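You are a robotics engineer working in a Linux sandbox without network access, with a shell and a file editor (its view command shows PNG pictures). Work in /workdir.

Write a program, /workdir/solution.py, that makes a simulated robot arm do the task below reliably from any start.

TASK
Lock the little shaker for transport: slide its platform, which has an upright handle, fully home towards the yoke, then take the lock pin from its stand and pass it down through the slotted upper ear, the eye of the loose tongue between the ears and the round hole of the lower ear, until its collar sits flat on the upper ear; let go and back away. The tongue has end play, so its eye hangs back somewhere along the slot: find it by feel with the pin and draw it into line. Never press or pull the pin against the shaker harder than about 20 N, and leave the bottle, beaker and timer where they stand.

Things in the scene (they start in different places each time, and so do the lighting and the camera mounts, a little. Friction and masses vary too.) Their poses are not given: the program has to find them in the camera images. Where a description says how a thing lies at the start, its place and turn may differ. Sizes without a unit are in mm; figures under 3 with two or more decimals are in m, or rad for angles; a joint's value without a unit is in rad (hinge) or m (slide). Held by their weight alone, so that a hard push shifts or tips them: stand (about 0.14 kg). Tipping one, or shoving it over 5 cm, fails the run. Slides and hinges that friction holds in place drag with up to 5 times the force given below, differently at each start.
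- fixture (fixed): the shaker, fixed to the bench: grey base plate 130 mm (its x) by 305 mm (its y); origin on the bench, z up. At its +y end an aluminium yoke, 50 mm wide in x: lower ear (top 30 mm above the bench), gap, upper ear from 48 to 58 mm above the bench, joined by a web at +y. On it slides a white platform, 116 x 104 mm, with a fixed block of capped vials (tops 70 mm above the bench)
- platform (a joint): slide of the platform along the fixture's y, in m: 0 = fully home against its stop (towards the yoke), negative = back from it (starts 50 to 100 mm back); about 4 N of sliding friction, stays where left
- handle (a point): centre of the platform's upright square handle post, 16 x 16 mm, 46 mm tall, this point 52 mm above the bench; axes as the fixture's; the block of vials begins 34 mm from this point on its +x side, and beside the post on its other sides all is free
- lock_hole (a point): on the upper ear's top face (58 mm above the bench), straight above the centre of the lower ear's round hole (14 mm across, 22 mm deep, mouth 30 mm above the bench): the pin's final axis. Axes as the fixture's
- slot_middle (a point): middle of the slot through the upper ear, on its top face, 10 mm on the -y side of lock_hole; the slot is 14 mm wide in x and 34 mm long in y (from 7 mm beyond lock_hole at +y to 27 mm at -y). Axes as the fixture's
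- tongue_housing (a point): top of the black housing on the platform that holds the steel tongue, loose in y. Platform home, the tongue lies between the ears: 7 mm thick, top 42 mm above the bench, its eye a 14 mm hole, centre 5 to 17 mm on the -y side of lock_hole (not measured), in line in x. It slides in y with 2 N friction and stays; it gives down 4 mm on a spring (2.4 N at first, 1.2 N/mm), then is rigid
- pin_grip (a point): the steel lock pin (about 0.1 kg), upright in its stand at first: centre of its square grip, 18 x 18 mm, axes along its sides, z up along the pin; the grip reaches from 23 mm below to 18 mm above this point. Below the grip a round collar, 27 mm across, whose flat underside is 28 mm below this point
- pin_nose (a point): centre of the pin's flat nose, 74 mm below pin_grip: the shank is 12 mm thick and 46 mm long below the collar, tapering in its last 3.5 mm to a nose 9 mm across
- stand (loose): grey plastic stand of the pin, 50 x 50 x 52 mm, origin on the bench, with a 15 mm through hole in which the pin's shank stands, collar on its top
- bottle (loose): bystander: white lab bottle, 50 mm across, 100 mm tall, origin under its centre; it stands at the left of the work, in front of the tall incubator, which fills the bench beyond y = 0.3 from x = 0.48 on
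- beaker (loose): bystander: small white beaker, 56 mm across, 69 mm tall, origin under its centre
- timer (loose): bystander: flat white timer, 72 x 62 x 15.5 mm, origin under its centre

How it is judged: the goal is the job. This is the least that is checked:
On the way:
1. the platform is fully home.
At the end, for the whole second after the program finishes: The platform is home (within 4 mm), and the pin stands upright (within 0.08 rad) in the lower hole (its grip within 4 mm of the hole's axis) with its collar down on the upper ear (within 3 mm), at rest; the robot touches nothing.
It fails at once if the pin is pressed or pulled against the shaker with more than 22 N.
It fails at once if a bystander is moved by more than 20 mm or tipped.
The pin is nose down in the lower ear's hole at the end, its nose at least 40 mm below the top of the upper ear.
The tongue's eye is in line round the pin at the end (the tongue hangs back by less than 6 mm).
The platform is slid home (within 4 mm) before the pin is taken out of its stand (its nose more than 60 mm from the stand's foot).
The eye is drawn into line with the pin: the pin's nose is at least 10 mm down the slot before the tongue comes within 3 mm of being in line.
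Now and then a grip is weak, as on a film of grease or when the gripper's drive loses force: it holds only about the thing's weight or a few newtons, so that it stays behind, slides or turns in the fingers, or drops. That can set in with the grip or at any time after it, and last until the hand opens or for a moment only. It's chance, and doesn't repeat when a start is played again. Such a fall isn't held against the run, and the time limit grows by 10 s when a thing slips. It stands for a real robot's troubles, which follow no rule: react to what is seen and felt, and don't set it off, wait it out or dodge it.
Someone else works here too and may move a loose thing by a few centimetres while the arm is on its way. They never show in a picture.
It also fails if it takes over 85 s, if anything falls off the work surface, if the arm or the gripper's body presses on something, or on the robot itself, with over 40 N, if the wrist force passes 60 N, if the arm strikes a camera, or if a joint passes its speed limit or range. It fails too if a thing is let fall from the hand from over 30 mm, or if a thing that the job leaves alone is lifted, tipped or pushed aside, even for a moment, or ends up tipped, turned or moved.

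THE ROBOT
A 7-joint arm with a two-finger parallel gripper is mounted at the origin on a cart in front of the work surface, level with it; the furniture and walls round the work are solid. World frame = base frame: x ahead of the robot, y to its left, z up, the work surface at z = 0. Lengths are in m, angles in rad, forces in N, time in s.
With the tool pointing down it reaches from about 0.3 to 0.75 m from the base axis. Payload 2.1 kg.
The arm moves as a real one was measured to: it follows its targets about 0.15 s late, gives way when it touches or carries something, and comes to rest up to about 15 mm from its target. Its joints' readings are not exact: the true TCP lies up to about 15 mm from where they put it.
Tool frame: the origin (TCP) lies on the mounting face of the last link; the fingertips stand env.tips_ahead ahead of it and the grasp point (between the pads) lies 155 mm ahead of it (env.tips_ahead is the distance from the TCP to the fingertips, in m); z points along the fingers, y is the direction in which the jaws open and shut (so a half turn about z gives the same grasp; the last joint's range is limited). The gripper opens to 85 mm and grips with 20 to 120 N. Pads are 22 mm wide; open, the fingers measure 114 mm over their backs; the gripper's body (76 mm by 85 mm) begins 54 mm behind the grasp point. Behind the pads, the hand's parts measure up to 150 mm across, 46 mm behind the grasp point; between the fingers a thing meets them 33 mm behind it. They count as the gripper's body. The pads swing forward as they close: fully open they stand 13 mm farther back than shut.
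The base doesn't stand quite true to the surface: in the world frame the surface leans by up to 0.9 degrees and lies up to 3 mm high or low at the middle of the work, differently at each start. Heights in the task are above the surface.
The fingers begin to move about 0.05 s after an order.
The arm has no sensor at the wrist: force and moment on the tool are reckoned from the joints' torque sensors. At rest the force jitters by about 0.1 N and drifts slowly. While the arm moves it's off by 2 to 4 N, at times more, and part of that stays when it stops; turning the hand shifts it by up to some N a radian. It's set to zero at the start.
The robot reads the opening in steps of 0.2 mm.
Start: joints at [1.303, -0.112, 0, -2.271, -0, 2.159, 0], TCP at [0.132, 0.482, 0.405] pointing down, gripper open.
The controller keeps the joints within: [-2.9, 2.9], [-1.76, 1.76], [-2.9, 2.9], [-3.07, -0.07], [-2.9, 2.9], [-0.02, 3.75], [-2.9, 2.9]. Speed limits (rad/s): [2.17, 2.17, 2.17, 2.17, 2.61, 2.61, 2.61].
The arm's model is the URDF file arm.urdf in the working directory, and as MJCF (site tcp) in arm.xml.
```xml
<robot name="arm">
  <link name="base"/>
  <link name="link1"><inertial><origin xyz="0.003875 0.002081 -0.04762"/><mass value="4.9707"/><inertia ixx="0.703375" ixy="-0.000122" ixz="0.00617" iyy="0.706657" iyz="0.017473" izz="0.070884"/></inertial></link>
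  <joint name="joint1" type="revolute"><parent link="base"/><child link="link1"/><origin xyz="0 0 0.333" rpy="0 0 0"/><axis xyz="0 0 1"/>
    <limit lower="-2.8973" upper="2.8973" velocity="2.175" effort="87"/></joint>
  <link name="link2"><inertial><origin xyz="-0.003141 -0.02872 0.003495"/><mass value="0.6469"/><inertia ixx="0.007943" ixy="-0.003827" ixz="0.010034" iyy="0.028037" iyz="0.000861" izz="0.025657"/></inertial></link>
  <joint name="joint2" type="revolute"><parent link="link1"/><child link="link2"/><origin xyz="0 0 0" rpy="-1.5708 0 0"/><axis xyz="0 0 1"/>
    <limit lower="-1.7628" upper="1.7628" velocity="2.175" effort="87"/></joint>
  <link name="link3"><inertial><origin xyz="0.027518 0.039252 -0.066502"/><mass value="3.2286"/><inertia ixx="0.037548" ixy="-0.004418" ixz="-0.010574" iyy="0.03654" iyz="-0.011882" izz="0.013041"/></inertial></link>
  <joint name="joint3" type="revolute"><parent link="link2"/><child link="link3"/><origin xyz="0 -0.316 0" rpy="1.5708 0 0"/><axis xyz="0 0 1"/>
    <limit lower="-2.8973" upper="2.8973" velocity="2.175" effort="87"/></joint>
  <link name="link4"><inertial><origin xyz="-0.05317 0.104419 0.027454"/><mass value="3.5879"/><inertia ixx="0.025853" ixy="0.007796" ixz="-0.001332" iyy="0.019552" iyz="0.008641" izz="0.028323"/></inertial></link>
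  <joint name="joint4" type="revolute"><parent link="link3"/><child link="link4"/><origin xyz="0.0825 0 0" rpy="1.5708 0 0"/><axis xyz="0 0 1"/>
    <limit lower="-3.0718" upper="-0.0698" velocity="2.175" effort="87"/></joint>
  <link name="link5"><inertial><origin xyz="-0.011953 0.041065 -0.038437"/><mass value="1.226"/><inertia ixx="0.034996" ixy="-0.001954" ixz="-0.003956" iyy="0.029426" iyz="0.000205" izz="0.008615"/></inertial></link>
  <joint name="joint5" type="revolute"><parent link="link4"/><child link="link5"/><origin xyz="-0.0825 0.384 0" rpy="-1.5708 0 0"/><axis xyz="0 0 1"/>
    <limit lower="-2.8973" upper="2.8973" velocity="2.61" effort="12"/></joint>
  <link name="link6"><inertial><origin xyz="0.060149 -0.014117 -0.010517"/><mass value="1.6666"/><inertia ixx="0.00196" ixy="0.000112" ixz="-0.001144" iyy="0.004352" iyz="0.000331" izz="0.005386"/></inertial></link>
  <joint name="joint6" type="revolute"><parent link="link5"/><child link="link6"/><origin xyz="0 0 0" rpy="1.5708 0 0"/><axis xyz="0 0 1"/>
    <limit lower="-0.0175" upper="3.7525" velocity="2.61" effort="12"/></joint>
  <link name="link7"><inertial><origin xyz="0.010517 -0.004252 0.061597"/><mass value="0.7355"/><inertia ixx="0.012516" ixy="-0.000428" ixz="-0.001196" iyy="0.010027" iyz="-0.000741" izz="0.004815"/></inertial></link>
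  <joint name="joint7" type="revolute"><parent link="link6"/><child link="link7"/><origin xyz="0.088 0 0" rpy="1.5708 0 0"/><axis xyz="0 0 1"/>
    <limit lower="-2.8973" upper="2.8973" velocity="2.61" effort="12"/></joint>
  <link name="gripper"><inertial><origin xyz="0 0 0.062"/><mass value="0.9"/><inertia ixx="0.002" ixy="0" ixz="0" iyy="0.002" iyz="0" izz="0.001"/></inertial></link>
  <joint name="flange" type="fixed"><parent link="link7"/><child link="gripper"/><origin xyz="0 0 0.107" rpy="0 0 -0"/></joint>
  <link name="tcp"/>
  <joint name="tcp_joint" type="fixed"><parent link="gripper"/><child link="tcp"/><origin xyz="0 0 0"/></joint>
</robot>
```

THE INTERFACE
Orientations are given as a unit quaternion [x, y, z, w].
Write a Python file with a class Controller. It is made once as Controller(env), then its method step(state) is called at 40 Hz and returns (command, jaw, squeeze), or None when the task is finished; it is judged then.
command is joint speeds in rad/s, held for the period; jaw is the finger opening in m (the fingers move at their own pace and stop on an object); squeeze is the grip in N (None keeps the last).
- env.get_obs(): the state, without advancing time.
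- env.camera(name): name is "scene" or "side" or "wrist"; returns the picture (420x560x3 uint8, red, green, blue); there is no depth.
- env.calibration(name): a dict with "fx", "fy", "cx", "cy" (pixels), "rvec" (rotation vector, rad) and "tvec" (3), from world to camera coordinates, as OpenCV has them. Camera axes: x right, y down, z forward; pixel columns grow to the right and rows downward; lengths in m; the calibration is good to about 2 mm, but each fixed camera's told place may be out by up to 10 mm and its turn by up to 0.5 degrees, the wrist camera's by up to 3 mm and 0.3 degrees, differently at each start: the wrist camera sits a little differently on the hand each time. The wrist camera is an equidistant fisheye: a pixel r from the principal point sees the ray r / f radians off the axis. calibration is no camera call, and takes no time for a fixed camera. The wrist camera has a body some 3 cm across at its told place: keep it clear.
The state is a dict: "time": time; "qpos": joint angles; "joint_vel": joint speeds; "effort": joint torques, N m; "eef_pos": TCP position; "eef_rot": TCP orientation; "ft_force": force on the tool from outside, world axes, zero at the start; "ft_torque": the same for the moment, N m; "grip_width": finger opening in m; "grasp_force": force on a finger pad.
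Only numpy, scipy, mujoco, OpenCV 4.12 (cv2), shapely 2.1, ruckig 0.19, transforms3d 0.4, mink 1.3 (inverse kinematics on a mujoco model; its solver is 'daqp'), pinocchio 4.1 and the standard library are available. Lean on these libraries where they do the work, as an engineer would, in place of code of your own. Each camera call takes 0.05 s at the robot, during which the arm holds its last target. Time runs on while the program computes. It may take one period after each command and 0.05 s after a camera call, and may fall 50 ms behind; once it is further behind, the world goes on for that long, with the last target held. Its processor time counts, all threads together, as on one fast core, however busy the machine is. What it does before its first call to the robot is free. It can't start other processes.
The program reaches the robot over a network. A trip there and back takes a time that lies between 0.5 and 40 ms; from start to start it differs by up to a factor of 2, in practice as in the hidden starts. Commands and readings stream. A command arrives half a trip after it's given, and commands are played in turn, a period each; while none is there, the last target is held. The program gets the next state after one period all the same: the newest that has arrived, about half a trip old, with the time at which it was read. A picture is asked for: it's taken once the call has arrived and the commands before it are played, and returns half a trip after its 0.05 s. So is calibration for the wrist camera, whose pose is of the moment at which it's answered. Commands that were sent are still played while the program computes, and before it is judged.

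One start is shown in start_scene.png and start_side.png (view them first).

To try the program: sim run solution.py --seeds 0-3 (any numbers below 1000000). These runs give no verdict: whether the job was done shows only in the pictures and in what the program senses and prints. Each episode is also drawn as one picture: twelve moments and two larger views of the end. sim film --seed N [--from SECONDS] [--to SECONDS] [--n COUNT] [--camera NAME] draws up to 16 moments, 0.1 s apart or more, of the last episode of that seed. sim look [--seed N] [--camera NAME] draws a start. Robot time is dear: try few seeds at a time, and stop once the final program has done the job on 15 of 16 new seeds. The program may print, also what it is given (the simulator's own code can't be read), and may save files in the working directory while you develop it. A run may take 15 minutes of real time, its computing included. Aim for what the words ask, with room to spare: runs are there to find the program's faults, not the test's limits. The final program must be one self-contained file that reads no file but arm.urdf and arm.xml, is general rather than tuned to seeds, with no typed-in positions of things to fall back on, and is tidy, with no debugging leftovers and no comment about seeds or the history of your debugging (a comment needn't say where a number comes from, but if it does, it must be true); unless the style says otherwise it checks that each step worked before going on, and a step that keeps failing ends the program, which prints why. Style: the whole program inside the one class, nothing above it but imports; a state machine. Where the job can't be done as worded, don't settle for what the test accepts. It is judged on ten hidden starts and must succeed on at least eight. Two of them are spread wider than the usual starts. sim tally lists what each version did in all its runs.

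View /workdir/start_scene.png

View /workdir/start_side.png

```bash
cd /workdir; ls -la; cat arm.xml; sim --help; nproc; python -V
```

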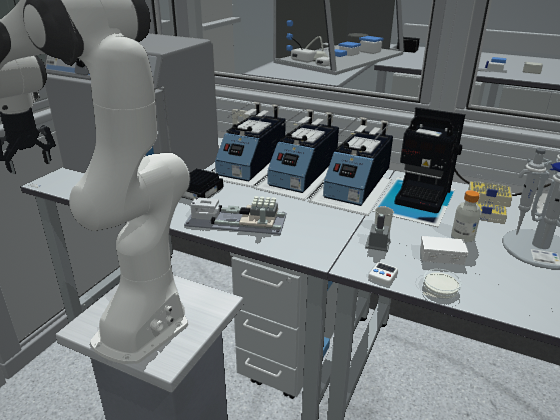

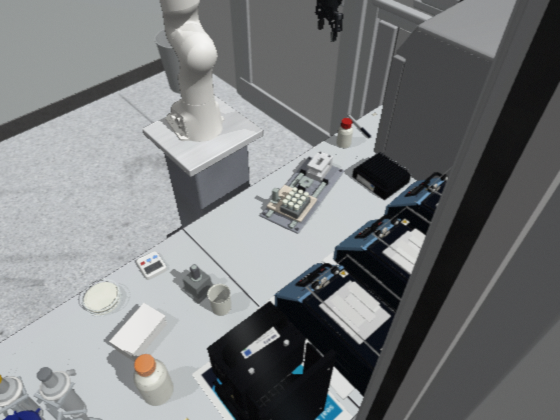

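```text
total 684
drwxr-xr-x  3 agent agent   4096 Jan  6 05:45 .
drwxr-xr-x 23 root  root    4096 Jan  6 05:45 ..
-rw-r--r--  1 agent agent   3558 Jan  1  1970 arm.urdf
-rw-r--r--  1 agent agent   2530 Jan  1  1970 arm.xml
drwxr-xr-x  2 agent agent   4096 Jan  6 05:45 pics
-rw-r--r--  1 agent agent 341474 Jan  1  1970 start_scene.png
-rw-r--r--  1 agent agent 333377 Jan  1  1970 start_side.png
<mujoco model="arm">
  <compiler angle="radian" eulerseq="XYZ"/>
  <worldbody>
    <body name="link1" pos="0 0 0.333" euler="0 0 0">
      <joint name="joint1" axis="0 0 1" range="-2.8973 2.8973" armature="0.135"/>
      <inertial pos="0.003875 0.002081 -0.04762" mass="4.9707" fullinertia="0.703375 0.706657 0.070884 -0.000122 0.00617 0.017473"/>
      <body name="link2" pos="0 0 0" euler="-1.5708 0 0">
        <joint name="joint2" axis="0 0 1" range="-1.7628 1.7628" armature="0.271"/>
        <inertial pos="-0.003141 -0.02872 0.003495" mass="0.6469" fullinertia="0.007943 0.028037 0.025657 -0.003827 0.010034 0.000861"/>
        <body name="link3" pos="0 -0.316 0" euler="1.5708 0 0">
          <joint name="joint3" axis="0 0 1" range="-2.8973 2.8973" armature="0.0984"/>
          <inertial pos="0.027518 0.039252 -0.066502" mass="3.2286" fullinertia="0.037548 0.03654 0.013041 -0.004418 -0.010574 -0.011882"/>
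          <body name="link4" pos="0.0825 0 0" euler="1.5708 0 0">
            <joint name="joint4" axis="0 0 1" range="-3.0718 -0.0698" armature="0.0771"/>
            <inertial pos="-0.05317 0.104419 0.027454" mass="3.5879" fullinertia="0.025853 0.019552 0.028323 0.007796 -0.001332 0.008641"/>
            <body name="link5" pos="-0.0825 0.384 0" euler="-1.5708 0 0">
              <joint name="joint5" axis="0 0 1" range="-2.8973 2.8973" armature="0.0378"/>
              <inertial pos="-0.011953 0.041065 -0.038437" mass="1.226" fullinertia="0.034996 0.029426 0.008615 -0.001954 -0.003956 0.000205"/>
              <body name="link6" pos="0 0 0" euler="1.5708 0 0">
                <joint name="joint6" axis="0 0 1" range="-0.0175 3.7525" armature="0.0402"/>
                <inertial pos="0.060149 -0.014117 -0.010517" mass="1.6666" fullinertia="0.00196 0.004352 0.005386 0.000112 -0.001144 0.000331"/>
                <body name="link7" pos="0.088 0 0" euler="1.5708 0 0">
                  <joint name="joint7" axis="0 0 1" range="-2.8973 2.8973" armature="0.0228"/>
                  <inertial pos="0.010517 -0.004252 0.061597" mass="0.7355" fullinertia="0.012516 0.010027 0.004815 -0.000428 -0.001196 -0.000741"/>
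                  <body name="gripper" pos="0 0 0.107" euler="0 0 -0">
                    <inertial pos="0 0 0.062" mass="0.9" diaginertia="0.002 0.002 0.001"/>
                    <site name="tcp" pos="0 0 0"/>
                  </body>
                </body>
              </body>
            </body>
          </body>
        </body>
      </body>
    </body>
  </worldbody>
</mujoco>usage: sim [-h] {run,look,film,tally} ...

positional arguments:
  {run,look,film,tally}

options:
  -h, --help            show this help message and exit
4
Python 3.13.15
```

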